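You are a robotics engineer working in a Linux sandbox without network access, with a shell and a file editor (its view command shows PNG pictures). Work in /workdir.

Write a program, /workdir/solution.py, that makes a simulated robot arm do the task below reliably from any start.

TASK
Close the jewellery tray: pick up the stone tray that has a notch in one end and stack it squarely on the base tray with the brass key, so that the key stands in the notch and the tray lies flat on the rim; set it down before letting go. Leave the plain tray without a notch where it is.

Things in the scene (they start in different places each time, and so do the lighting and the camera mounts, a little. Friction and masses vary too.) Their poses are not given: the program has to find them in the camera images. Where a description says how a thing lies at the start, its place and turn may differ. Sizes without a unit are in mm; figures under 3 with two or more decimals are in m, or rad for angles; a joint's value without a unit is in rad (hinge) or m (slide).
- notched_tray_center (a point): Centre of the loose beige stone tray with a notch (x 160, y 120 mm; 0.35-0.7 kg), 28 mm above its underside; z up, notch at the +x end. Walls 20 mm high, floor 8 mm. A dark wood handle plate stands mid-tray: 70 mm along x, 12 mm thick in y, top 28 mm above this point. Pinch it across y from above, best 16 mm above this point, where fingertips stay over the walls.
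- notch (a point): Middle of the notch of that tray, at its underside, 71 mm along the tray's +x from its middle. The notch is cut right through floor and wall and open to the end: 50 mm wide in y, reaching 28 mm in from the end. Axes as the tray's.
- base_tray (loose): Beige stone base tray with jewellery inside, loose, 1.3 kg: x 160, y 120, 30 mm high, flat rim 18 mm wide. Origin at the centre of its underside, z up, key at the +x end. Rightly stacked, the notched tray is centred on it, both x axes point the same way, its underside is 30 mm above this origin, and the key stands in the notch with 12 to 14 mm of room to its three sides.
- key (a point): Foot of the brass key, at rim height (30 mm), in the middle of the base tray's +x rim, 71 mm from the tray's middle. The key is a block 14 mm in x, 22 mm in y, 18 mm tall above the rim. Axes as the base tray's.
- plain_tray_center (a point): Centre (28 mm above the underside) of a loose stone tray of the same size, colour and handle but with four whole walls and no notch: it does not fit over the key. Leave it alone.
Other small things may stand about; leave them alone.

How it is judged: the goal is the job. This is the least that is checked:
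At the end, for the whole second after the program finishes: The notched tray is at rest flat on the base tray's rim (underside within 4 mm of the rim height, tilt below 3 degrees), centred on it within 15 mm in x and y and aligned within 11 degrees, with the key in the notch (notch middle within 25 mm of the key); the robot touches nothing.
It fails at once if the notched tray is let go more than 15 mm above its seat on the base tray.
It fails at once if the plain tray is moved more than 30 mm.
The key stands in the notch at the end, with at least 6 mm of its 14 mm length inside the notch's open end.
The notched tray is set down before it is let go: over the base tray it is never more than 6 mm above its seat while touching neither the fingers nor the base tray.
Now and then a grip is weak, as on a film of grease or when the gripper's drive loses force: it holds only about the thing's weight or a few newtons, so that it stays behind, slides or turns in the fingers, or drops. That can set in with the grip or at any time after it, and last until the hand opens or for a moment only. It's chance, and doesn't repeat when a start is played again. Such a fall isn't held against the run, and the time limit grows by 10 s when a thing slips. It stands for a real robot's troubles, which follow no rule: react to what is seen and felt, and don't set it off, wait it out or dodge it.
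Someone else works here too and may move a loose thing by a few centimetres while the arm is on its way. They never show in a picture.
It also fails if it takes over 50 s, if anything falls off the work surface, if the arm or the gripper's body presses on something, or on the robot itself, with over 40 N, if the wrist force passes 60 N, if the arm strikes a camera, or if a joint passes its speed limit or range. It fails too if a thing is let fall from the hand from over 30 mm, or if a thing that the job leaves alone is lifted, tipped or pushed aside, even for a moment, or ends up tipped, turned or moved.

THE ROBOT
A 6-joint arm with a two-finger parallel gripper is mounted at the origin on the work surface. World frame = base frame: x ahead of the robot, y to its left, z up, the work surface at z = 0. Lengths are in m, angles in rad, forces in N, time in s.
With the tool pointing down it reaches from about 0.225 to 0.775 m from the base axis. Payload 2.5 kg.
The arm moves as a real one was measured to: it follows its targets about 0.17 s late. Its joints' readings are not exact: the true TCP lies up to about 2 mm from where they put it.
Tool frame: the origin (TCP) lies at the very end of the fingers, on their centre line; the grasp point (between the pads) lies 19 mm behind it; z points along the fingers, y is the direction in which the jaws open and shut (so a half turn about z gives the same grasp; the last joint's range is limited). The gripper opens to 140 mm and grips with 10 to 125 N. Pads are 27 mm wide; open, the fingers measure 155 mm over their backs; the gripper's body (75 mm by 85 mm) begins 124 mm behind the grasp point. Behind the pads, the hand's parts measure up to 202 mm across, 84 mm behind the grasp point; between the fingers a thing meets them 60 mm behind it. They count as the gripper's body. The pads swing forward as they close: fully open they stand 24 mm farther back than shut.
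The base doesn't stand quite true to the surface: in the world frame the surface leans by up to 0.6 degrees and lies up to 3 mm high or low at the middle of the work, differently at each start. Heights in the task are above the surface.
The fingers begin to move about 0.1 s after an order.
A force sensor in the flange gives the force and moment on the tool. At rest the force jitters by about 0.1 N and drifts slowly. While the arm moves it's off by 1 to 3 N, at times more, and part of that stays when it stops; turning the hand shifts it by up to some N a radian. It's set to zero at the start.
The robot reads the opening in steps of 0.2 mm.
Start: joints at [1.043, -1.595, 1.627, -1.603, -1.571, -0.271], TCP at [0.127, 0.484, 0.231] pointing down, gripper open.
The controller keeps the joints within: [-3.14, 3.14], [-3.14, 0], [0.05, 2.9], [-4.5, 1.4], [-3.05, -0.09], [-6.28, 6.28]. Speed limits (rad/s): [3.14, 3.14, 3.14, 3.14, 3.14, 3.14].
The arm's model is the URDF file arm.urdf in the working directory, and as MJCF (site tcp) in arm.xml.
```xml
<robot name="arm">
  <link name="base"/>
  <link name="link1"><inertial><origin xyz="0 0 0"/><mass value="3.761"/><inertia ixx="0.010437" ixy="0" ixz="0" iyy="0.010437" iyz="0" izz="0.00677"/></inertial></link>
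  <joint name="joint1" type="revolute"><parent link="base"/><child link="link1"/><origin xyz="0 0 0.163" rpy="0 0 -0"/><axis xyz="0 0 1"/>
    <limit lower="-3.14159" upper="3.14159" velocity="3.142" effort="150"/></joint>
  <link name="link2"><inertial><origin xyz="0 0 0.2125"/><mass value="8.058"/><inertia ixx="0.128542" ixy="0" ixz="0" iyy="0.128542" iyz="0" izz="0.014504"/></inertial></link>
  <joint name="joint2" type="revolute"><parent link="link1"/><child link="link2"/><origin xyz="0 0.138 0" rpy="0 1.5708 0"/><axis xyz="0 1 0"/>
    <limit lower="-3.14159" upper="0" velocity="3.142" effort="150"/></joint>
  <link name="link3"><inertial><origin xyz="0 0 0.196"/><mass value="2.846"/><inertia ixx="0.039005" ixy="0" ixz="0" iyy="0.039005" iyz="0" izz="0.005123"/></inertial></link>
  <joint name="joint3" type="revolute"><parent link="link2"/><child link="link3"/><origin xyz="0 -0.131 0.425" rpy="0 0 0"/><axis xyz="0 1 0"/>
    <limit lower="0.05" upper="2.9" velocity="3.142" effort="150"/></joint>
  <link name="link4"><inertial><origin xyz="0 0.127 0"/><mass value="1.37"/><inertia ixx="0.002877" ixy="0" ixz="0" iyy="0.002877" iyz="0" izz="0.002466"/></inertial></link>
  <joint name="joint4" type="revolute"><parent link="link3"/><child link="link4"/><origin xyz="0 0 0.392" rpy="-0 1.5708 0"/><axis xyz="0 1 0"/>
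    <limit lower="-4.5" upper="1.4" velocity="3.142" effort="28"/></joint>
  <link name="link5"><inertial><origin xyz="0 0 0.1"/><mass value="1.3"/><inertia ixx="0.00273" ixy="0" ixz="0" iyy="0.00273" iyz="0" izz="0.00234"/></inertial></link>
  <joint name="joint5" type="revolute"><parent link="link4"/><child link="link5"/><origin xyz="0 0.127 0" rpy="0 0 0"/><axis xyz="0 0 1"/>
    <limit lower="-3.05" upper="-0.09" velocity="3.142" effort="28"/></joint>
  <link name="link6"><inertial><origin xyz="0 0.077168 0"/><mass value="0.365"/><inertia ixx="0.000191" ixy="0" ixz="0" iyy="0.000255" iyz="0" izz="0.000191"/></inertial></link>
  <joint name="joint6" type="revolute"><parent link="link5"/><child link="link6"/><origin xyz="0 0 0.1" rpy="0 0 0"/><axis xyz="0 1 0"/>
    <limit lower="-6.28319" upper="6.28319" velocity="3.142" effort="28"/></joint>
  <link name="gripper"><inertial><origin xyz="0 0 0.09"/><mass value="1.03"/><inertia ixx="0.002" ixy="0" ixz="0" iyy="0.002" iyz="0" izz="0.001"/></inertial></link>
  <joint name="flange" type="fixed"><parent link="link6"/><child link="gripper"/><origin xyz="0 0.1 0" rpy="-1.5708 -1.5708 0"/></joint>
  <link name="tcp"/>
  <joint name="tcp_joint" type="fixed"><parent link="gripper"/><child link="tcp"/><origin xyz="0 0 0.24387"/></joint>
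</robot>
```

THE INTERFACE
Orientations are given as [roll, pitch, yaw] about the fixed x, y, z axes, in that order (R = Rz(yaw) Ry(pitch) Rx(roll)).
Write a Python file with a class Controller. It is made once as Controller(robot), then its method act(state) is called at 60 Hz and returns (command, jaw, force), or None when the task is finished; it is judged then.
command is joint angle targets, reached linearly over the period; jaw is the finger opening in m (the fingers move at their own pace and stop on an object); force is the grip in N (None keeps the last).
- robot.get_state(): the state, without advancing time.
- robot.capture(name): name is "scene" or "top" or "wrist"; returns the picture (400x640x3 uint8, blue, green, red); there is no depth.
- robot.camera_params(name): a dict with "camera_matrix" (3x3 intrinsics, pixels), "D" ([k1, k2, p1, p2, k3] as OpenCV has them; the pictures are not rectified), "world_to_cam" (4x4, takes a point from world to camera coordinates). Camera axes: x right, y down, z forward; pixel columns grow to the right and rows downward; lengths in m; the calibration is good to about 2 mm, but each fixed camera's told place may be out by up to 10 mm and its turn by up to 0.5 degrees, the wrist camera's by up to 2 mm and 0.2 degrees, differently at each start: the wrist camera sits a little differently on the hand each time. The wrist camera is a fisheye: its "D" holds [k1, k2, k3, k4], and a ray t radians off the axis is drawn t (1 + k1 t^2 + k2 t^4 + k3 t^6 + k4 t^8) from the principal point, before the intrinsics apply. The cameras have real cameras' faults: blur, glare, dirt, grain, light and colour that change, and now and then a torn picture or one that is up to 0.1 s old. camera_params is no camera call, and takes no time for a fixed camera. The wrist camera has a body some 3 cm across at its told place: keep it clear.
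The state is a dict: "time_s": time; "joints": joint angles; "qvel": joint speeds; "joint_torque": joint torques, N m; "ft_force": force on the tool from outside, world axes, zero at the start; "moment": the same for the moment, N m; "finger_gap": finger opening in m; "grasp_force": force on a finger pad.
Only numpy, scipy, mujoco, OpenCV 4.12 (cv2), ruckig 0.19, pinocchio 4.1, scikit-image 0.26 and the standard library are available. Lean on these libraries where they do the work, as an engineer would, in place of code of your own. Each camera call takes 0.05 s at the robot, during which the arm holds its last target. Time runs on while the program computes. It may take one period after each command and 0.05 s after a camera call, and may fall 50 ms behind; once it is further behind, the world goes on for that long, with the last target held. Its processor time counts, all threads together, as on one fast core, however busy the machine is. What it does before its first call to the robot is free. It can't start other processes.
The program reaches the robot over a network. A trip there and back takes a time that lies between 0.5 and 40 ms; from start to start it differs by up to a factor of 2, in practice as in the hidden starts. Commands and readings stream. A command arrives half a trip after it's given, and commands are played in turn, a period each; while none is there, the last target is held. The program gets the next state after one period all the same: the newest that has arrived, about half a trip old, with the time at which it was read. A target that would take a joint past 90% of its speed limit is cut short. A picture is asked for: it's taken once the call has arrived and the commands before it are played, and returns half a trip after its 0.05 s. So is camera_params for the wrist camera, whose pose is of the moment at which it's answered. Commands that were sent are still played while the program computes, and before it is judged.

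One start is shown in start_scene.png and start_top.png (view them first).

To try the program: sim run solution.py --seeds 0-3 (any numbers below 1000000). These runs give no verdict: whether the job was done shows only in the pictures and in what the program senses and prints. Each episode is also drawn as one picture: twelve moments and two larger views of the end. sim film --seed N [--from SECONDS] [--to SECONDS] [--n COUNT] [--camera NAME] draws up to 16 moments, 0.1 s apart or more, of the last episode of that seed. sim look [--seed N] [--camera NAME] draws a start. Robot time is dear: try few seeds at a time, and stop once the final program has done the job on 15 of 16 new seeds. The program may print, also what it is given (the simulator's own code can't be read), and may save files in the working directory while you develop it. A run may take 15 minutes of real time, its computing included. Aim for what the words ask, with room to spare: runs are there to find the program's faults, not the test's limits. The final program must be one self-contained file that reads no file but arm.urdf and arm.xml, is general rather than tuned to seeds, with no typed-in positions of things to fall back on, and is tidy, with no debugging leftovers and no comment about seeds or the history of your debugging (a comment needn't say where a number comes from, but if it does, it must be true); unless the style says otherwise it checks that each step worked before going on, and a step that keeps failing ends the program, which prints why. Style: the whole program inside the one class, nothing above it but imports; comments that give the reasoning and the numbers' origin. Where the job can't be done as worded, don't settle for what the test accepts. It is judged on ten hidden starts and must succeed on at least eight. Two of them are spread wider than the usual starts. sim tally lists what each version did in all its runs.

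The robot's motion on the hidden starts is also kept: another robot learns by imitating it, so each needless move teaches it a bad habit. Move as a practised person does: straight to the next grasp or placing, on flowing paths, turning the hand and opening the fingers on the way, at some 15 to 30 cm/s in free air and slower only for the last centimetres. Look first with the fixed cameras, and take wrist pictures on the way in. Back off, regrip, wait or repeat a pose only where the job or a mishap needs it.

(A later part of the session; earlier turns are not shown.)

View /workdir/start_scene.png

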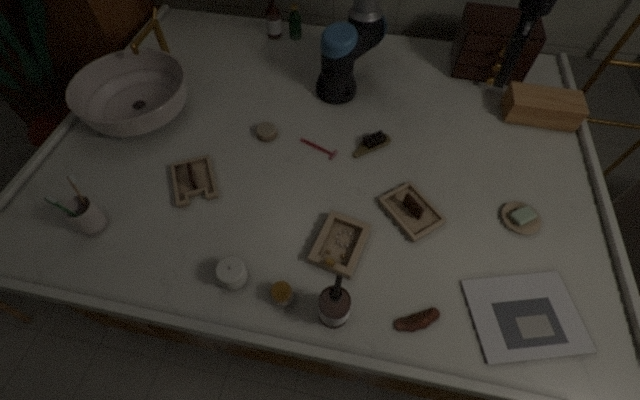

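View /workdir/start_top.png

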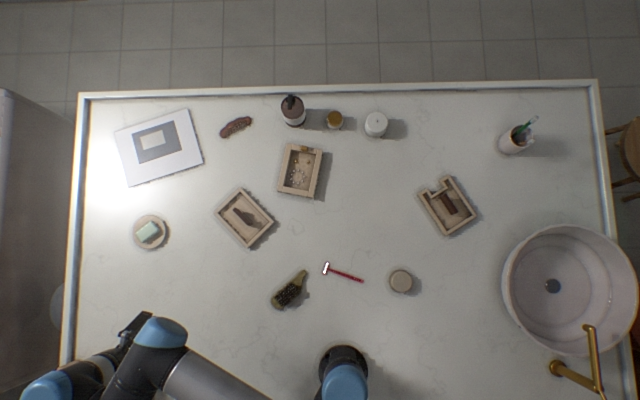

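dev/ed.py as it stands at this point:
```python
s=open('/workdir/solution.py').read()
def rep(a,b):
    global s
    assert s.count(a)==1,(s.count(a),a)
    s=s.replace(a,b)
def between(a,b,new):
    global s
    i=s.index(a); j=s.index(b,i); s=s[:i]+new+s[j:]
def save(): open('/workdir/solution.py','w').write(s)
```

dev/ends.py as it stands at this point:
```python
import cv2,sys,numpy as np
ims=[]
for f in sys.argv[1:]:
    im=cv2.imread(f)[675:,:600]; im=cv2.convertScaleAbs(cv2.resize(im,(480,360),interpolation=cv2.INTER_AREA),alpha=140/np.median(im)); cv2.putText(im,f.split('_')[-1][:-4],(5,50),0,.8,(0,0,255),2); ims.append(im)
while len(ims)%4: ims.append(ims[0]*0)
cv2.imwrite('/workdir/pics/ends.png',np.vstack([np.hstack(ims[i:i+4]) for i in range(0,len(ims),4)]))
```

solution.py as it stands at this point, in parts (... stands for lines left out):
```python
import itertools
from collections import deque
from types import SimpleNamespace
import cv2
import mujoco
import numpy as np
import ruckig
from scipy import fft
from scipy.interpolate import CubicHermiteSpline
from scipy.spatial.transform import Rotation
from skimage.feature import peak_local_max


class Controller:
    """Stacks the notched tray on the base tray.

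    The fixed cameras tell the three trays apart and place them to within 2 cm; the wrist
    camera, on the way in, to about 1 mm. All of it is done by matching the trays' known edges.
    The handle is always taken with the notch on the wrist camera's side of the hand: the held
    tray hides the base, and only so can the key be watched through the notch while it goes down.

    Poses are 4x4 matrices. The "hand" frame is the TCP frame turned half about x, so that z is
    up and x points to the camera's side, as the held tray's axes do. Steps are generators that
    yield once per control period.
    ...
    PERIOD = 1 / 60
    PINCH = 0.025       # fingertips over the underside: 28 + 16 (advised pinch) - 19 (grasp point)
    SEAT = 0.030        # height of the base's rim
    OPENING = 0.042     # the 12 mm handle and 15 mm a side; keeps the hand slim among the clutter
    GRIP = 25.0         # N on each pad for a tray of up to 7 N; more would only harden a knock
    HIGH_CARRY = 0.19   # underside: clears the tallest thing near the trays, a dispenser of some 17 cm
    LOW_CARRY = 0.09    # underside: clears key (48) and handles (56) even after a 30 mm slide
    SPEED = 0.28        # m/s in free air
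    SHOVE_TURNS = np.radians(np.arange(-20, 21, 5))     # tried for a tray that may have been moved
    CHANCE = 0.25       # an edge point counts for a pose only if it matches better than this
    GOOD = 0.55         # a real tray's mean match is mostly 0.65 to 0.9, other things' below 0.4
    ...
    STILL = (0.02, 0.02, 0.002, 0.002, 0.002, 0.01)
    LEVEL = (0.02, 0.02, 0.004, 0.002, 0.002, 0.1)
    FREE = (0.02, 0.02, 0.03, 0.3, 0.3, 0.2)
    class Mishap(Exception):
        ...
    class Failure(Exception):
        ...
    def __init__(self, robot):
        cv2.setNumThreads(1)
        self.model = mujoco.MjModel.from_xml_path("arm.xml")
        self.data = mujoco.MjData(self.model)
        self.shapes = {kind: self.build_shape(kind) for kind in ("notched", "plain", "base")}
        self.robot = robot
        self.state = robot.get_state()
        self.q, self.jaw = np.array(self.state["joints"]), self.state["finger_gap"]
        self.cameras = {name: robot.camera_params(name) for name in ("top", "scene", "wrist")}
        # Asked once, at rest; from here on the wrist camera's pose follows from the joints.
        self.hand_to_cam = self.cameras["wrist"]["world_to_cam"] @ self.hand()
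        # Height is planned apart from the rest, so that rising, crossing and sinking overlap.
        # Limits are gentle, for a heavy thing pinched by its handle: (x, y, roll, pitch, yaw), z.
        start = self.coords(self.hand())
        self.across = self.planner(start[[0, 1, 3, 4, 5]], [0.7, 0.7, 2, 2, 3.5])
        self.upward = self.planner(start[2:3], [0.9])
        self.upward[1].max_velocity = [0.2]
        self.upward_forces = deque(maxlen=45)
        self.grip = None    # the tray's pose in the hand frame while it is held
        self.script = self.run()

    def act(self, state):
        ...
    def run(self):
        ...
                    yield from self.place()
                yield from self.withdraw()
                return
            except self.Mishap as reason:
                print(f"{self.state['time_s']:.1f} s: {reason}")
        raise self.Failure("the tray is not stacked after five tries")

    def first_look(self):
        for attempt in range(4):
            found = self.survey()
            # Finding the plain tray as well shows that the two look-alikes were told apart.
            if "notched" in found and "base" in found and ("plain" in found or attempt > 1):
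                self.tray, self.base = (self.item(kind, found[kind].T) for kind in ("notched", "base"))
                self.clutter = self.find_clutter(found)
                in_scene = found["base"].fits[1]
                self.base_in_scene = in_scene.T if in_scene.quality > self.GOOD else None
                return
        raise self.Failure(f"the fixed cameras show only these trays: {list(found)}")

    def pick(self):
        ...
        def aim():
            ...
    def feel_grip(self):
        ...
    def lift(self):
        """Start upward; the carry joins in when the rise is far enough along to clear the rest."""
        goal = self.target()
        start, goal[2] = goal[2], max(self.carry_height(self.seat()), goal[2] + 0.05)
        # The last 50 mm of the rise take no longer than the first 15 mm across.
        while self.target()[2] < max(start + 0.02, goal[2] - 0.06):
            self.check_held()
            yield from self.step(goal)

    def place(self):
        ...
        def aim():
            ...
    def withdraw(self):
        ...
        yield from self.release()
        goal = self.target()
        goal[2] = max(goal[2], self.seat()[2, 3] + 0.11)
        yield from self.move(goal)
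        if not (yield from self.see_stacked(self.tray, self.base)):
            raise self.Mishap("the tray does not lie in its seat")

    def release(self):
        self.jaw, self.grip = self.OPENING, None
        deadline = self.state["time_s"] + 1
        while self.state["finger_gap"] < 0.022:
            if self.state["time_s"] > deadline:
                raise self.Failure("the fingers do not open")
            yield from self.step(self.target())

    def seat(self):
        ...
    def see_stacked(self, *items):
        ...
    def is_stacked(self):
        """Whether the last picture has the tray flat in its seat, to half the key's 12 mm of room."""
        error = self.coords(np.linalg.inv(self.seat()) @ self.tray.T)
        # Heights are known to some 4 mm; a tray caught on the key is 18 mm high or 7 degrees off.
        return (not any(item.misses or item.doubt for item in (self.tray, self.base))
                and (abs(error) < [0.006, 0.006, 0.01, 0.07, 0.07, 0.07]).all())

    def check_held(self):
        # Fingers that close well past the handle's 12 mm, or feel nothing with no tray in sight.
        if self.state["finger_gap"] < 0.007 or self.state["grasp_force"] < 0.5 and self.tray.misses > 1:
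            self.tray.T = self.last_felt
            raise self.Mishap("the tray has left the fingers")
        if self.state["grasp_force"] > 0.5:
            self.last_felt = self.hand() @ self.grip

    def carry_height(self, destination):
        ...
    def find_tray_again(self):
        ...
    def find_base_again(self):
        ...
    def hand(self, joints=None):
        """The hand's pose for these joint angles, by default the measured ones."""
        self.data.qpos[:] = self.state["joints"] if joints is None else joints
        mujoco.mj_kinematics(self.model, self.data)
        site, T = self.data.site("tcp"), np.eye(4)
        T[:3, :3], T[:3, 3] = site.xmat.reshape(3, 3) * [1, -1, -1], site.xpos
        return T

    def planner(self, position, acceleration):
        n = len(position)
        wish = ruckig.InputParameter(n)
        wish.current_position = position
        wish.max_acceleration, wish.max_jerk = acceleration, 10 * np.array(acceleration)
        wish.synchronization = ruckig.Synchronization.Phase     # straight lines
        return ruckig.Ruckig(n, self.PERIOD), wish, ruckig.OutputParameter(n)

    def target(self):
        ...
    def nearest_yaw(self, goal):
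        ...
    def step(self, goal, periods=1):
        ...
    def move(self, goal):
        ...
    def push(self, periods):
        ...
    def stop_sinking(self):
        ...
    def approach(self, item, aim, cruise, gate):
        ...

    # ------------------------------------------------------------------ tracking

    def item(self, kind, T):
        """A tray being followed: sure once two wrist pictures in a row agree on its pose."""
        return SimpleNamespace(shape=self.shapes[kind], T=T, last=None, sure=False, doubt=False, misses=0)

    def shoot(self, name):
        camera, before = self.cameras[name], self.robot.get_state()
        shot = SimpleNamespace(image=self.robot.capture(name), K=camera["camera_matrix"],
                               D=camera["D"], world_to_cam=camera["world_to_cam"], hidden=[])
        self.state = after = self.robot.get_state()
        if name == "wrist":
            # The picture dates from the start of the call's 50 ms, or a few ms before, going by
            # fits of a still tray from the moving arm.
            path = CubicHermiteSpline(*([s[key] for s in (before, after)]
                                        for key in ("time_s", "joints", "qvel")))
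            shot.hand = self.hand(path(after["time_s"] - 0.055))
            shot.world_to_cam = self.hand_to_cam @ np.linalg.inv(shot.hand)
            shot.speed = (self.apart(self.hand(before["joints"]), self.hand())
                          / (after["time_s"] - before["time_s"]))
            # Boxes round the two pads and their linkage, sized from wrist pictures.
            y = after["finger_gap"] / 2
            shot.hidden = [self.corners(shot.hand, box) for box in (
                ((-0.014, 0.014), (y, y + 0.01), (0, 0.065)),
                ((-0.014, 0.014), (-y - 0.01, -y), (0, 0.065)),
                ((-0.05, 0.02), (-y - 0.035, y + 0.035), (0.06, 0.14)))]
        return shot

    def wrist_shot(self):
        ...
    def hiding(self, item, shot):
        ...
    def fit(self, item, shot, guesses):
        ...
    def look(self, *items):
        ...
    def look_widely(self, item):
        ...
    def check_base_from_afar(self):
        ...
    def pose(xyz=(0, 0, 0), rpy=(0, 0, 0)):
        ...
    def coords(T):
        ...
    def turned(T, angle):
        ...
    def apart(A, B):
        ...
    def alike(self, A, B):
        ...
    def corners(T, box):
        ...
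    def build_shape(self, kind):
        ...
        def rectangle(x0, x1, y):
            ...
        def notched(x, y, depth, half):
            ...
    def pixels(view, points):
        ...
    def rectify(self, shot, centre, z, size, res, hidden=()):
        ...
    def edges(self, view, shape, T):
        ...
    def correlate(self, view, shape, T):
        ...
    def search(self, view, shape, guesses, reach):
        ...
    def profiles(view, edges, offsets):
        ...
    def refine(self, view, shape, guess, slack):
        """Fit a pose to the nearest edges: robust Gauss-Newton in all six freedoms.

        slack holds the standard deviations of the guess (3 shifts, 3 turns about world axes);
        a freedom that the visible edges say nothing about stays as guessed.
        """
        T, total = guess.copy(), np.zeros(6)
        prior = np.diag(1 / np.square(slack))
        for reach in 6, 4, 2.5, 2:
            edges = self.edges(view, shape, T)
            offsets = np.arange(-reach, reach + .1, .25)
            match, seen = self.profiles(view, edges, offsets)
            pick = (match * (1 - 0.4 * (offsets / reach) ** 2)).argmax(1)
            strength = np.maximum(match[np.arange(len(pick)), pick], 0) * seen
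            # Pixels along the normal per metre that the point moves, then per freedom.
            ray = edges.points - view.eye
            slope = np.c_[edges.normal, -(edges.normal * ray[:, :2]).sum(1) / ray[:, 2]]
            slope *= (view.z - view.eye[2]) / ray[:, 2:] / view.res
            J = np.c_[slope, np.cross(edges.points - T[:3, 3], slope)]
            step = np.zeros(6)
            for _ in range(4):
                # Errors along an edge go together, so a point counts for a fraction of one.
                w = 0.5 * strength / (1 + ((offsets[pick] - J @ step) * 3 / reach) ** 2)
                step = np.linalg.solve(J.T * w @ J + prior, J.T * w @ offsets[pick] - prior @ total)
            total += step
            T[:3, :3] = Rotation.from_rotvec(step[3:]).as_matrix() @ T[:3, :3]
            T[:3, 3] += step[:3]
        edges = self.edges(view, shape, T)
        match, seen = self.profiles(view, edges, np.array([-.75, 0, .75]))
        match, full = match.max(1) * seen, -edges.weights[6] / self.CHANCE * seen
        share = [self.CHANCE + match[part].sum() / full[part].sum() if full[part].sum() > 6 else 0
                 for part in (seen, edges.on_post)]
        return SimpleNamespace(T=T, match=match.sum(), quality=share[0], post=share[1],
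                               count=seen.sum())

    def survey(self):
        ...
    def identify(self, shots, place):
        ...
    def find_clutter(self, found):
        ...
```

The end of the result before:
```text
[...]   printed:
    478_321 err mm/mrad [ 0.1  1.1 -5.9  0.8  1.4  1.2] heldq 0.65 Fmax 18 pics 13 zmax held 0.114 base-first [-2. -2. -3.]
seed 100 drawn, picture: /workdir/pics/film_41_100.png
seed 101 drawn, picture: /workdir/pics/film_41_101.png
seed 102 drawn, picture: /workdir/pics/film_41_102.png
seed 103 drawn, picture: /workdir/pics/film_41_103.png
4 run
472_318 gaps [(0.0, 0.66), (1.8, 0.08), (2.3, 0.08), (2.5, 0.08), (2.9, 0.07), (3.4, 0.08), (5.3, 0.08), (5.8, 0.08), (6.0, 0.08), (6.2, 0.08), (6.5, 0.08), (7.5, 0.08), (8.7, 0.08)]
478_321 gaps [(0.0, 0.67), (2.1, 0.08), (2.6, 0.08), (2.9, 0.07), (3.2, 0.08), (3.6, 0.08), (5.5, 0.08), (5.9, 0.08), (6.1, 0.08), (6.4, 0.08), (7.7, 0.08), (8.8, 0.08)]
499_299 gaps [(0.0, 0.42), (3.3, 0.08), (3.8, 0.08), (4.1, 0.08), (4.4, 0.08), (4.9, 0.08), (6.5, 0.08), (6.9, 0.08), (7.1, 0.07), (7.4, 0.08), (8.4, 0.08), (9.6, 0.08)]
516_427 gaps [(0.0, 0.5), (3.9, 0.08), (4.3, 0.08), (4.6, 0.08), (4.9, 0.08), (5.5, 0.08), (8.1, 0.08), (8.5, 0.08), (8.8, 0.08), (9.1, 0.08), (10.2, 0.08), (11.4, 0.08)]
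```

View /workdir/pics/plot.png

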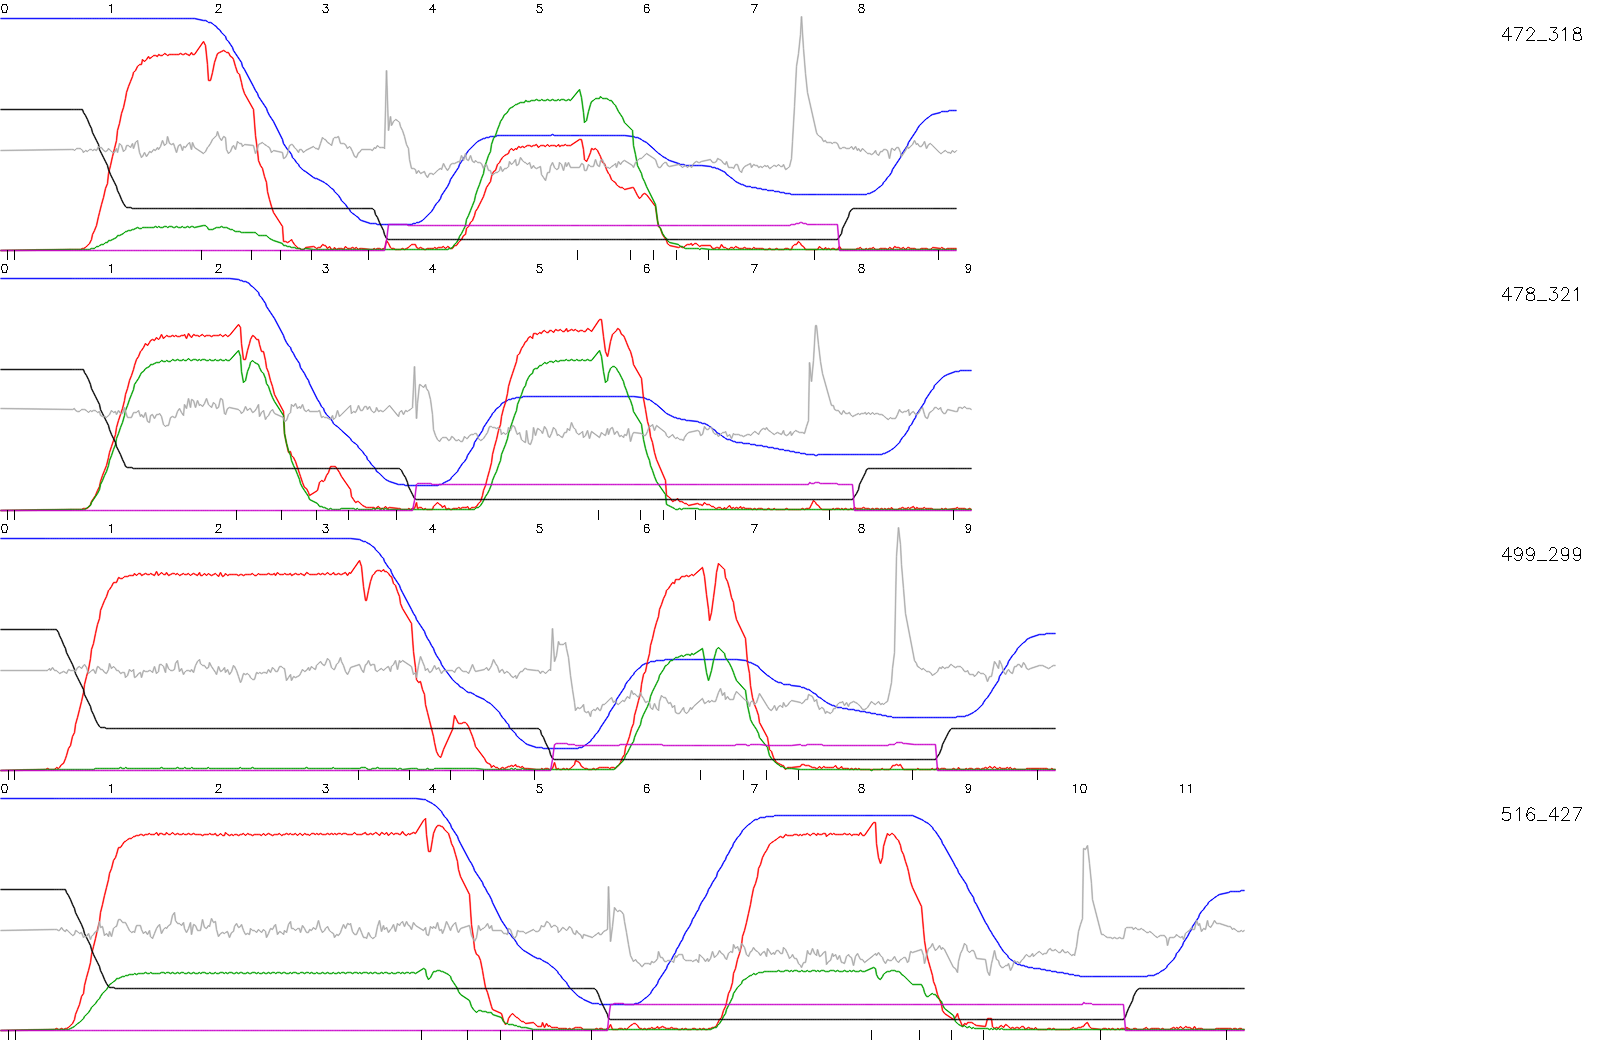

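```bash
cd /workdir/dev; python3 - <<'E'
from ed import *
rep("        # The last 50 mm of the rise take no longer than the first 15 mm across.\n","        # During the first 15 mm across, the hand rises by some 45 mm more.\n")
rep("camera, on the way in, to about 1 mm. All of it is done by matching the trays' known edges.","camera, on the way in, to 1 or 2 mm. All of it is done by matching the trays' known edges.")
rep("""        self.grip = None    # the tray's pose in the hand frame while it is held
""","""        self.grip = None        # the tray's pose in the hand frame while it is held
        self.last_felt = None   # and in the world, when the fingers last felt it
        self.tray = self.base = self.base_in_scene = self.clutter = None    # from the first look
""")
rep("""    def first_look(self):
""","""    def first_look(self):
        \"\"\"Find the trays and the clutter before moving, while the arm hides nothing.\"\"\"
""")
rep("""    def release(self):
""","""    def release(self):
        \"\"\"Open, and wait until the pads stand 5 mm off the handle.\"\"\"
""")
rep("""    def check_held(self):
        # Fingers that close well past the handle's 12 mm, or feel nothing with no tray in sight.
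""","""    def check_held(self):
        \"\"\"The tray is lost if the fingers close past the handle, or neither feel nor see it.\"\"\"
""")
rep("""    def shoot(self, name):
""","""    def shoot(self, name):
        \"\"\"A picture with its calibration and, from the wrist, what the fingers hide in it.\"\"\"
""")
rep("""    def planner(self, position, acceleration):
""","""    @classmethod
    def planner(cls, position, acceleration):
        \"\"\"A jerk-limited online planner that takes 0.1 s to reach full acceleration.\"\"\"
""")
rep("ruckig.Ruckig(n, self.PERIOD)","ruckig.Ruckig(n, cls.PERIOD)")
rep("""        return SimpleNamespace(T=T, match=match.sum()""","""        # match: summed over the points seen; quality, post: the mean, overall and on handle or key.
        return SimpleNamespace(T=T, match=match.sum()""")
save()
E
cd ..; sed -n '/def fit(self/,$p' solution.py; awk 'length>112' solution.py; wc -l solution.py
```

```bash
cd /workdir; sim run solution.py --seeds 200-215 | grep -v drawn; cd dev; python3 ends.py ../pics/film_*_2[01][0-9].png
```

View /workdir/pics/ends.png

```text
    def fit(self, item, shot, guesses):
        """The best fit of an item in a wrist picture, or None if it is not there.

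        A guess is (pose, turns to try, reach, slack). A later guess has to match clearly better
        than an earlier one, since the little that shows through the notch fits many poses.
        The work is spread over several periods, so that it does not hold up the arm.
        """
        hidden, best = self.hiding(item, shot), None
        size = fft.next_fast_len(int(2 * (0.115 + guesses[-1][2]) / 0.003), real=True)
        T = guesses[0][0]
        coarse = self.rectify(shot, T[:3, 3], T[2, 3] + item.shape.rim, (size, size), 0.003, hidden)
        for guess, turns, reach, slack in guesses:
            if best and best.count > 150 and best.quality > 0.72 and len(turns) > 1:
                break   # beyond doubt already, and trying turns is the slow part
            yield
            _, T = self.search(coarse, item.shape, [self.turned(guess, turn) for turn in turns], reach)
            yield
            view = self.rectify(shot, T[:3, 3], coarse.z, (180, 180), 0.00125, hidden)
            fit = self.refine(view, item.shape, T, slack)
            # A few edges could be any tray's: it takes a good part of the outline, or the key.
            enough = fit.count > 80 or item is self.base and fit.post > self.GOOD and fit.count > 20
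            better = best is None or fit.match > 1.1 * best.match + 4 and fit.quality > best.quality - 0.08
            if enough and better and fit.quality > self.GOOD:
                best = fit
        return best

    def look(self, *items):
        """Update items from one wrist picture: unmoved, shoved by up to 6 cm, or turned as well."""
        shot = self.wrist_shot()
        for item in items:
            fit = yield from self.fit(item, shot, [(item.T, [0], 0.001, self.STILL),
                                                   (item.T, [0], 0.06, self.STILL),
                                                   (item.T, self.SHOVE_TURNS, 0.06, self.LEVEL)])
            if fit is None:
                item.misses += 1
                item.sure &= item.misses < 2
                continue
            agree = item.last is not None and self.alike(fit.T, item.last)
            item.last, item.misses = fit.T, 0
            # One picture against a settled pose may be torn or late: the next one decides.
            item.doubt = item.sure and not agree and not self.alike(fit.T, item.T)
            if not item.doubt:
                item.T = fit.T
                # At 6 cm/s even a picture that is 0.1 s old is out by only 6 mm.
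                item.sure = item.sure or agree and shot.speed < 0.06

    def look_widely(self, item):
        """Find a lost item in a wrist picture: the base turned any way, the tray however it lies."""
        shot = self.wrist_shot()
        x, y, _, _, _, yaw = self.coords(item.T)
        lies, turns = [(0, 0, 0)], np.radians(np.arange(0, 360, 6))
        if item is self.tray:
            # Besides flat on the counter: flat on the base, or leaning on its edge by some 16 degrees.
            lies += [(self.SEAT, 0, 0)]
            lies += [(0.022, 0.28 * np.cos(a), 0.28 * np.sin(a)) for a in np.arange(8) * np.pi / 4]
            turns = np.radians(np.arange(-42, 43, 6))
        fits = []
        for z, roll, pitch in lies:
            guess = self.pose((x, y, self.base.T[2, 3] + z), (roll, pitch, yaw))
            flat = roll == pitch == 0
            fit = yield from self.fit(item, shot, [(guess, turns, 0.11, self.LEVEL if flat else self.FREE)])
            if fit is None:
                continue
            # Tilt shows poorly from above. So a flat pose is preferred, but only if something
            # bears it: it is at the guessed height and, on the base, has its middle over it.
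            over_base = (abs((np.linalg.inv(self.base.T) @ fit.T)[:2, 3]) < [0.08, 0.06]).all()
            if not flat or abs(fit.T[2, 3] - guess[2, 3]) < 0.008 and (z == 0 or over_base):
                fits.append((fit.quality + 0.04 * flat, fit.T))
        if fits:
            item.T = item.last = max(fits, key=lambda entry: entry[0])[1]
            item.sure, item.doubt, item.misses = False, False, 0
        return bool(fits)

    def check_base_from_afar(self):
        """Follow the base if the scene camera, which the arm hides least, has seen it move."""
        shot, shape, before = self.shoot("scene"), self.base.shape, self.base_in_scene
        if before is None:
            return
        view = self.rectify(shot, before[:3, 3], 0.025, (144, 144), 0.0025)
        _, T = self.search(view, shape, [self.turned(before, turn) for turn in self.SHOVE_TURNS], 0.07)
        fit = self.refine(view, shape, T, self.LEVEL)
        # Only the change is used, in which the camera's own error cancels.
        if fit.quality > self.GOOD:
            self.base.T = self.turned(self.base.T, self.coords(np.linalg.inv(before) @ fit.T)[5])
            self.base.T[:2, 3] += fit.T[:2, 3] - before[:2, 3]
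            self.base_in_scene = fit.T

    # ------------------------------------------------------------------ geometry

    @staticmethod
    def pose(xyz=(0, 0, 0), rpy=(0, 0, 0)):
        T = np.eye(4)
        T[:3, :3] = Rotation.from_euler("xyz", rpy).as_matrix()
        T[:3, 3] = xyz
        return T

    @staticmethod
    def coords(T):
        return np.r_[T[:3, 3], Rotation.from_matrix(T[:3, :3]).as_euler("xyz")]

    @staticmethod
    def turned(T, angle):
        """T turned about the vertical through its own origin."""
        c, s = np.cos(angle), np.sin(angle)
        T = T.copy()
        T[:2, :3] = np.array([[c, -s], [s, c]]) @ T[:2, :3]
        return T

    @staticmethod
    def apart(A, B):
        """Horizontal distance between two poses."""
        return np.linalg.norm(A[:2, 3] - B[:2, 3])

    def alike(self, A, B):
        """Whether two fits differ by no more than their noise: 4 mm and some 2 degrees."""
        return self.apart(A, B) < 0.004 and abs(self.coords(np.linalg.inv(A) @ B)[5]) < 0.04

    @staticmethod
    def corners(T, box):
        """World corners of a box ((x0, x1), (y0, y1), (z0, z1)) given in the frame T."""
        return np.array(list(itertools.product(*box))) @ T[:3, :3].T + T[:3, 3]

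    def build_shape(self, kind):
        """Points every 4 mm on a tray's edges, with what a picture should show across each.

        Sizes (mm) are the task's, but for the walls' thickness, which was measured in wrist
        pictures: 10 mm, and 8 mm round the notch. A contrast is three weights: brightness
        falls along the normal, warmth (red over blue) falls along it, and a brightness step of
        either sign. The stone is always warmer than the counter, but not always darker.
        """
        def rectangle(x0, x1, y):
            return [(x0, -y), (x1, -y), (x1, y), (x0, y)]

        def notched(x, y, depth, half):
            return [(-x, -y), (x, -y), (x, -half), (depth, -half), (depth, half), (x, half),
                    (x, y), (-x, y)]

        outer, inner, rim = rectangle(-80, 80, 60), rectangle(-70, 70, 50), 20
        post, post_contrast = ((-35, 35), (-6, 6), (8, 56)), (-1, 0, 0)     # the dark handle
        if kind == "notched":
            outer, inner = notched(80, 60, 52, 25), notched(70, 50, 44, 33)
        if kind == "base":
            inner, rim = rectangle(-62, 62, 42), 30
            post, post_contrast = ((64, 78), (-11, 11), (30, 48)), (0, 2, 0)    # the brass key
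        around_post = rectangle(*post[0], post[1][1])
        # An edge counts if the face below it looks at the camera (1), away (-1), or always (0).
        loops = [(outer, rim, -1, (0, .6, .4)), (outer, rim, 1, (.5, 0, .3)),
                 (outer, 0, 1, (0, .5, .2)), (inner[::-1], rim, 0, (.7, 0, .3)),
                 (around_post, post[2][1], -1, post_contrast),
                 (around_post, post[2][0], 1, post_contrast)]
        rows = []
        for loop, z, side, contrast in loops:
            for a, b in zip(np.array(loop), np.roll(loop, -1, axis=0)):
                length = np.linalg.norm(b - a)
                along, n = (b - a) / length, int(length // 4)
                rows += [[*(a + along * length * (i + .5) / n), z, *along, 0, side, *contrast,
                          loop is around_post] for i in range(n)]
        rows = np.array(rows)
        return SimpleNamespace(points=rows[:, :3] / 1000, along=rows[:, 3:6], side=rows[:, 6],
                               normal=np.cross(rows[:, 3:6], [0, 0, 1]), contrast=rows[:, 7:10],
                               on_post=rows[:, 10] > 0, post=np.array(post) / 1000, rim=rim / 1000)

    # -------------------------------------------------------------------- vision

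    @staticmethod
    def pixels(view, points):
        """Where the camera's rays through world points meet the view's plane, in pixels."""
        scale = (view.eye[2] - view.z) / (view.eye[2] - points[:, 2:])
        return (view.eye[:2] + (points[:, :2] - view.eye[:2]) * scale - view.origin) / view.res

    def rectify(self, shot, centre, z, size, res, hidden=()):
        """Redraw a picture on the level plane at height z and turn it into edge features.

        size is (columns, rows) and res the metres per pixel; hidden lists the corners of
        convex bodies that block the sight. The seven channels are the gradients of log
        brightness and of warmth, the unsigned direction of brightness edges, and 1 where the
        plane is seen. Gradients saturate, so that exposure and tint do not matter.
        """
        view = SimpleNamespace(eye=np.linalg.inv(shot.world_to_cam)[:3, 3], z=z, res=res,
                               origin=np.asarray(centre[:2]) - res * np.array(size) / 2)
        x0, y0 = view.origin
        to_cam = shot.world_to_cam[:3] @ [[res, 0, x0], [0, res, y0], [0, 0, z], [0, 0, 1]]
        lens = cv2.fisheye if len(shot.D) == 4 else cv2
        u, v = lens.initUndistortRectifyMap(shot.K, shot.D, np.eye(3), np.linalg.inv(to_cam),
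                                            size, cv2.CV_32FC1)
        # Drawn at twice the resolution and averaged down, which thins the grain.
        flat = cv2.remap(shot.image, *(cv2.resize(m, None, fx=2, fy=2) for m in (u, v)),
                         cv2.INTER_LINEAR, borderMode=cv2.BORDER_REPLICATE)
        flat = cv2.resize(flat.astype(np.float32), size, interpolation=cv2.INTER_AREA)
        seen = np.uint8((u > 0) & (u < shot.image.shape[1]) & (v > 0) & (v < shot.image.shape[0]))
        for body in hidden:
            cv2.fillConvexPoly(seen, cv2.convexHull(np.int32(self.pixels(view, body).round())), 0)
        seen = cv2.erode(seen, np.ones((2 * round(0.003 / res) + 1,) * 2, np.uint8)) > 0
        blue, green, red = cv2.split(np.log(cv2.GaussianBlur(flat, (0, 0), 0.7) + 4))
        channels = []
        for plane in (blue + 2 * green + red) / 4, cv2.GaussianBlur(red - blue, (0, 0), 0.7):
            gx, gy = (cv2.Sobel(plane, -1, dx, 1 - dx, scale=1 / 8) for dx in (1, 0))
            strength = np.sqrt(gx * gx + gy * gy)
            # Saturation sets in above the grain, for which the median gradient stands.
            knee = 0.015 + 1.5 * float(np.median(strength[::3, ::3]))
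            gain = seen / np.sqrt(strength ** 2 + knee ** 2)
            channels += [gx * gain, gy * gain]
        gx, gy = channels[:2]
        view.features = np.stack(channels + [gx * gx - gy * gy, 2 * gx * gy, np.float32(seen)])
        return view

    def edges(self, view, shape, T):
        """The edge points of a shape at pose T that face the camera, as the view has them."""
        ray = (view.eye - T[:3, 3]) @ T[:3, :3] - shape.points
        # Slab test of each line of sight against the handle or key.
        span = (shape.post.T[:, None] - shape.points) / (ray + 1e-12)
        enter, leave = span.min(0).max(1), span.max(0).min(1)
        keep = (((ray * shape.normal).sum(1) * shape.side >= 0)
                & (shape.on_post | (enter > leave) | (leave < 0)))
        points = shape.points[keep] @ T[:3, :3].T + T[:3, 3]
        at = self.pixels(view, points)
        along = self.pixels(view, points + 1e-3 * shape.along[keep] @ T[:3, :3].T) - at
        nx, ny = np.array([along[:, 1], -along[:, 0]]) / np.linalg.norm(along, axis=1)
        bright, warm, step = shape.contrast[keep].T
        weights = np.array([-bright * nx, -bright * ny, -warm * nx, -warm * ny,
                            step * (nx * nx - ny * ny), step * 2 * nx * ny,
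                            -self.CHANCE * (abs(bright) + warm + step)], np.float32)
        return SimpleNamespace(points=points, at=at, normal=np.c_[nx, ny], weights=weights,
                               on_post=shape.on_post[keep])

    def correlate(self, view, shape, T):
        """The match of a shape for every shift from T in the view's plane; no shift is mid-map."""
        if not hasattr(view, "spectrum"):
            view.spectrum = fft.rfft2(view.features)
        rows, cols = view.features.shape[1:]
        edges = self.edges(view, shape, T)
        at = np.int32(edges.at.round())
        template = np.zeros_like(view.features)
        np.add.at(template, (slice(None), at[:, 1] % rows, at[:, 0] % cols), edges.weights)
        product = (view.spectrum * fft.rfft2(template).conj()).sum(0)
        return fft.fftshift(fft.irfft2(product, (rows, cols)))

    def search(self, view, shape, guesses, reach):
        """The best match, and its pose, within a horizontal reach of any of the guessed poses."""
        rows, cols = view.features.shape[1:]
        shift = (np.dstack(np.meshgrid(range(cols), range(rows))) - [cols // 2, rows // 2]) * view.res
        distance = np.linalg.norm(shift, axis=2)
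        # Where little of the tray shows, a slight cost on distance keeps it near the guess.
        cost = np.where(distance > reach, np.inf, 3 * distance / reach)
        best, found = -np.inf, None
        for T in guesses:
            match = self.correlate(view, shape, T) - cost
            peak = np.unravel_index(match.argmax(), match.shape)
            if match[peak] > best:
                best, found = match[peak], T.copy()
                found[:2, 3] += shift[peak]
        return best, found

    @staticmethod
    def profiles(view, edges, offsets):
        """Each edge point's match at offsets (pixels) along its normal, and whether it is seen."""
        at = np.float32(edges.at[:, None] + edges.normal[:, None] * offsets[:, None])
        samples = np.array([cv2.remap(f, at, None, cv2.INTER_LINEAR) for f in view.features])
        return (np.einsum("cn,cnk->nk", edges.weights, samples),
                samples[6, :, len(offsets) // 2] > 0.9)

    def refine(self, view, shape, guess, slack):
        """Fit a pose to the nearest edges: robust Gauss-Newton in all six freedoms.

        slack holds the standard deviations of the guess (3 shifts, 3 turns about world axes);
        a freedom that the visible edges say nothing about stays as guessed.
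        """
        T, total = guess.copy(), np.zeros(6)
        prior = np.diag(1 / np.square(slack))
        for reach in 6, 4, 2.5, 2:
            edges = self.edges(view, shape, T)
            offsets = np.arange(-reach, reach + .1, .25)
            match, seen = self.profiles(view, edges, offsets)
            pick = (match * (1 - 0.4 * (offsets / reach) ** 2)).argmax(1)
            strength = np.maximum(match[np.arange(len(pick)), pick], 0) * seen
            # Pixels along the normal per metre that the point moves, then per freedom.
            ray = edges.points - view.eye
            slope = np.c_[edges.normal, -(edges.normal * ray[:, :2]).sum(1) / ray[:, 2]]
            slope *= (view.z - view.eye[2]) / ray[:, 2:] / view.res
            J = np.c_[slope, np.cross(edges.points - T[:3, 3], slope)]
            step = np.zeros(6)
            for _ in range(4):
                # Errors along an edge go together, so a point counts for a fraction of one.
                w = 0.5 * strength / (1 + ((offsets[pick] - J @ step) * 3 / reach) ** 2)
                step = np.linalg.solve(J.T * w @ J + prior, J.T * w @ offsets[pick] - prior @ total)
            total += step
            T[:3, :3] = Rotation.from_rotvec(step[3:]).as_matrix() @ T[:3, :3]
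            T[:3, 3] += step[:3]
        edges = self.edges(view, shape, T)
        match, seen = self.profiles(view, edges, np.array([-.75, 0, .75]))
        match, full = match.max(1) * seen, -edges.weights[6] / self.CHANCE * seen
        share = [self.CHANCE + match[part].sum() / full[part].sum() if full[part].sum() > 6 else 0
                 for part in (seen, edges.on_post)]
        # match: summed over the points seen; quality, post: the mean, overall and on handle or key.
        return SimpleNamespace(T=T, match=match.sum(), quality=share[0], post=share[1],
                               count=seen.sum())

    def survey(self):
        """Find the trays with both fixed cameras: {kind: what identify() says of it}."""
        shots = [self.shoot("top"), self.shoot("scene")]
        yaws, tried, found = np.radians(np.arange(0, 180, 7.5)), [], {}
        for shot in shots:
            # All that the arm reaches ahead of it is searched for the outline of any tray.
            view = self.rectify(shot, (0.5, 0), 0.025, (200, 384), 0.004)
            view.eye = np.array([0.5, 0, 100])  # one template serves all places: no parallax
            maps = np.array([[self.correlate(view, self.shapes[kind], self.pose((0.5, 0, 0), (0, 0, yaw)))
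                              for yaw in yaws] for kind in ("plain", "base")]).max(0)
            for row, col in peak_local_max(maps.max(0), min_distance=20, num_peaks=4, exclude_border=15):
                x, y = view.origin + view.res * np.r_[col, row]
                place = self.pose((x, y, 0), (0, 0, yaws[maps[:, row, col].argmax()]))
                if any(self.apart(place, other) < 0.04 for other in tried):
                    continue
                tried.append(place)
                tray = self.identify(shots, place)
                if tray and (tray.kind not in found or tray.match > found[tray.kind].match):
                    found[tray.kind] = tray
                if len(found) == 3:
                    return found
        return found

    def identify(self, shots, place):
        """Which tray lies near a place, and which way round; None if it is something else."""
        options = [("notched", 0), ("notched", np.pi), ("base", 0), ("base", np.pi), ("plain", 0)]
        # Each camera is matched on its own, as their told poses can disagree by 2 to 3 cm.
        views = [self.rectify(shot, place[:3, 3], 0.025, (128, 128), 0.0025) for shot in shots]
        results = []
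        for kind, flip in options:
            shape, guesses = self.shapes[kind], [self.turned(place, flip + a) for a in (-0.06, 0, 0.06)]
            fits = [self.refine(view, shape, self.search(view, shape, guesses, 0.04)[1], self.LEVEL)
                    for view in views]
            results.append(SimpleNamespace(kind=kind, fits=fits, shots=shots,
                                           match=sum(fit.match for fit in fits)))
        tray = max(results, key=lambda result: result.match)
        good = [fit.T for fit in tray.fits if fit.quality > self.GOOD]
        if not good:
            return None
        # The mean of the cameras halves their errors; the trays stand on the counter.
        tray.T = good[0].copy()
        tray.T[:3, 3] = *np.mean([T[:2, 3] for T in good], axis=0), 0
        return tray

    def find_clutter(self, found):
        """Points (x, y) on the edges of whatever else stands on the counter."""
        camera = np.argmax([min(tray.fits[i].quality for tray in found.values()) for i in (0, 1)])
        # The trays are left out, with 40 mm round them for their shadows.
        trays = [self.corners(tray.fits[camera].T, ((-0.12, 0.12), (-0.10, 0.10), (0, 0.03)))
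                 for tray in found.values()]
        base = found["base"]
        view = self.rectify(base.shots[camera], (0.5, 0), 0.0, (200, 384), 0.004, trays)
        rows, cols = np.nonzero(np.hypot(*view.features[:2]) > 0.8)
        return view.origin + view.res * np.c_[cols, rows] + base.T[:2, 3] - base.fits[camera].T[:2, 3]
822 solution.py
```

```text
seed 200: ran (10.27 s, 0.32 s of it while the program computed)
  peaks (forces smoothed over 0.04 s; joint_speed as a share of its limit): {'wrist_N': 14.01, 'joint_speed': 0.34}
seed 201: ran (10.34 s, 0.5 s of it while the program computed)
  peaks (forces smoothed over 0.04 s; joint_speed as a share of its limit): {'wrist_N': 10.88, 'joint_speed': 0.61}
seed 202: ran (12.95 s, 0.48 s of it while the program computed)
  peaks (forces smoothed over 0.04 s; joint_speed as a share of its limit): {'wrist_N': 15.84, 'joint_speed': 0.46}
seed 203: ran (10.92 s, 0.43 s of it while the program computed)
  peaks (forces smoothed over 0.04 s; joint_speed as a share of its limit): {'wrist_N': 8.83, 'joint_speed': 0.44}; upsets: ['notched_tray was moved 23 mm at 2.7 s']
seed 204: ran (10.66 s, 0.41 s of it while the program computed)
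  peaks (forces smoothed over 0.04 s; joint_speed as a share of its limit): {'wrist_N': 21.09, 'joint_speed': 0.62}
seed 205: ran (11.61 s, 0.36 s of it while the program computed)
  peaks (forces smoothed over 0.04 s; joint_speed as a share of its limit): {'wrist_N': 12.14, 'joint_speed': 0.47}; upsets: ['notched_tray was moved 21 mm at 2.6 s']
seed 206: ran (10.77 s, 0.35 s of it while the program computed)
  peaks (forces smoothed over 0.04 s; joint_speed as a share of its limit): {'wrist_N': 13.62, 'joint_speed': 0.45}; upsets: ['notched_tray was moved 22 mm at 3.7 s']
seed 207: ran (13.06 s, 0.47 s of it while the program computed)
  peaks (forces smoothed over 0.04 s; joint_speed as a share of its limit): {'wrist_N': 22.11, 'joint_speed': 0.57}; upsets: ['notched_tray was moved 16 mm at 3.5 s']
seed 208: ran (11.78 s, 0.64 s of it while the program computed)
  peaks (forces smoothed over 0.04 s; joint_speed as a share of its limit): {'wrist_N': 7.27, 'joint_speed': 0.42}
seed 209: ran (11.07 s, 0.42 s of it while the program computed)
  peaks (forces smoothed over 0.04 s; joint_speed as a share of its limit): {'wrist_N': 17.43, 'joint_speed': 0.57}
seed 210: ran (12.79 s, 0.44 s of it while the program computed)
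  peaks (forces smoothed over 0.04 s; joint_speed as a share of its limit): {'wrist_N': 12.37, 'joint_speed': 0.42}; upsets: ['notched_tray was moved 23 mm at 4.1 s']
seed 211: ran (11.27 s, 0.54 s of it while the program computed)
  peaks (forces smoothed over 0.04 s; joint_speed as a share of its limit): {'wrist_N': 19.74, 'joint_speed': 0.61}; upsets: ['notched_tray was moved 22 mm at 2.3 s']
seed 212: ran (13.65 s, 0.53 s of it while the program computed)
  peaks (forces smoothed over 0.04 s; joint_speed as a share of its limit): {'wrist_N': 9.67, 'joint_speed': 0.58}
seed 213: ran (9.77 s, 0.39 s of it while the program computed)
  peaks (forces smoothed over 0.04 s; joint_speed as a share of its limit): {'wrist_N': 10.23, 'joint_speed': 0.27}
seed 214: ran (12.66 s, 0.3 s of it while the program computed)
  peaks (forces smoothed over 0.04 s; joint_speed as a share of its limit): {'wrist_N': 8.2, 'joint_speed': 0.59}; upsets: ['notched_tray was moved 24 mm at 3.4 s']
seed 215: ran (9.81 s, 0.41 s of it while the program computed)
  peaks (forces smoothed over 0.04 s; joint_speed as a share of its limit): {'wrist_N': 14.73, 'joint_speed': 0.42}; upsets: ['notched_tray was moved 25 mm at 2.0 s']
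16 run
```

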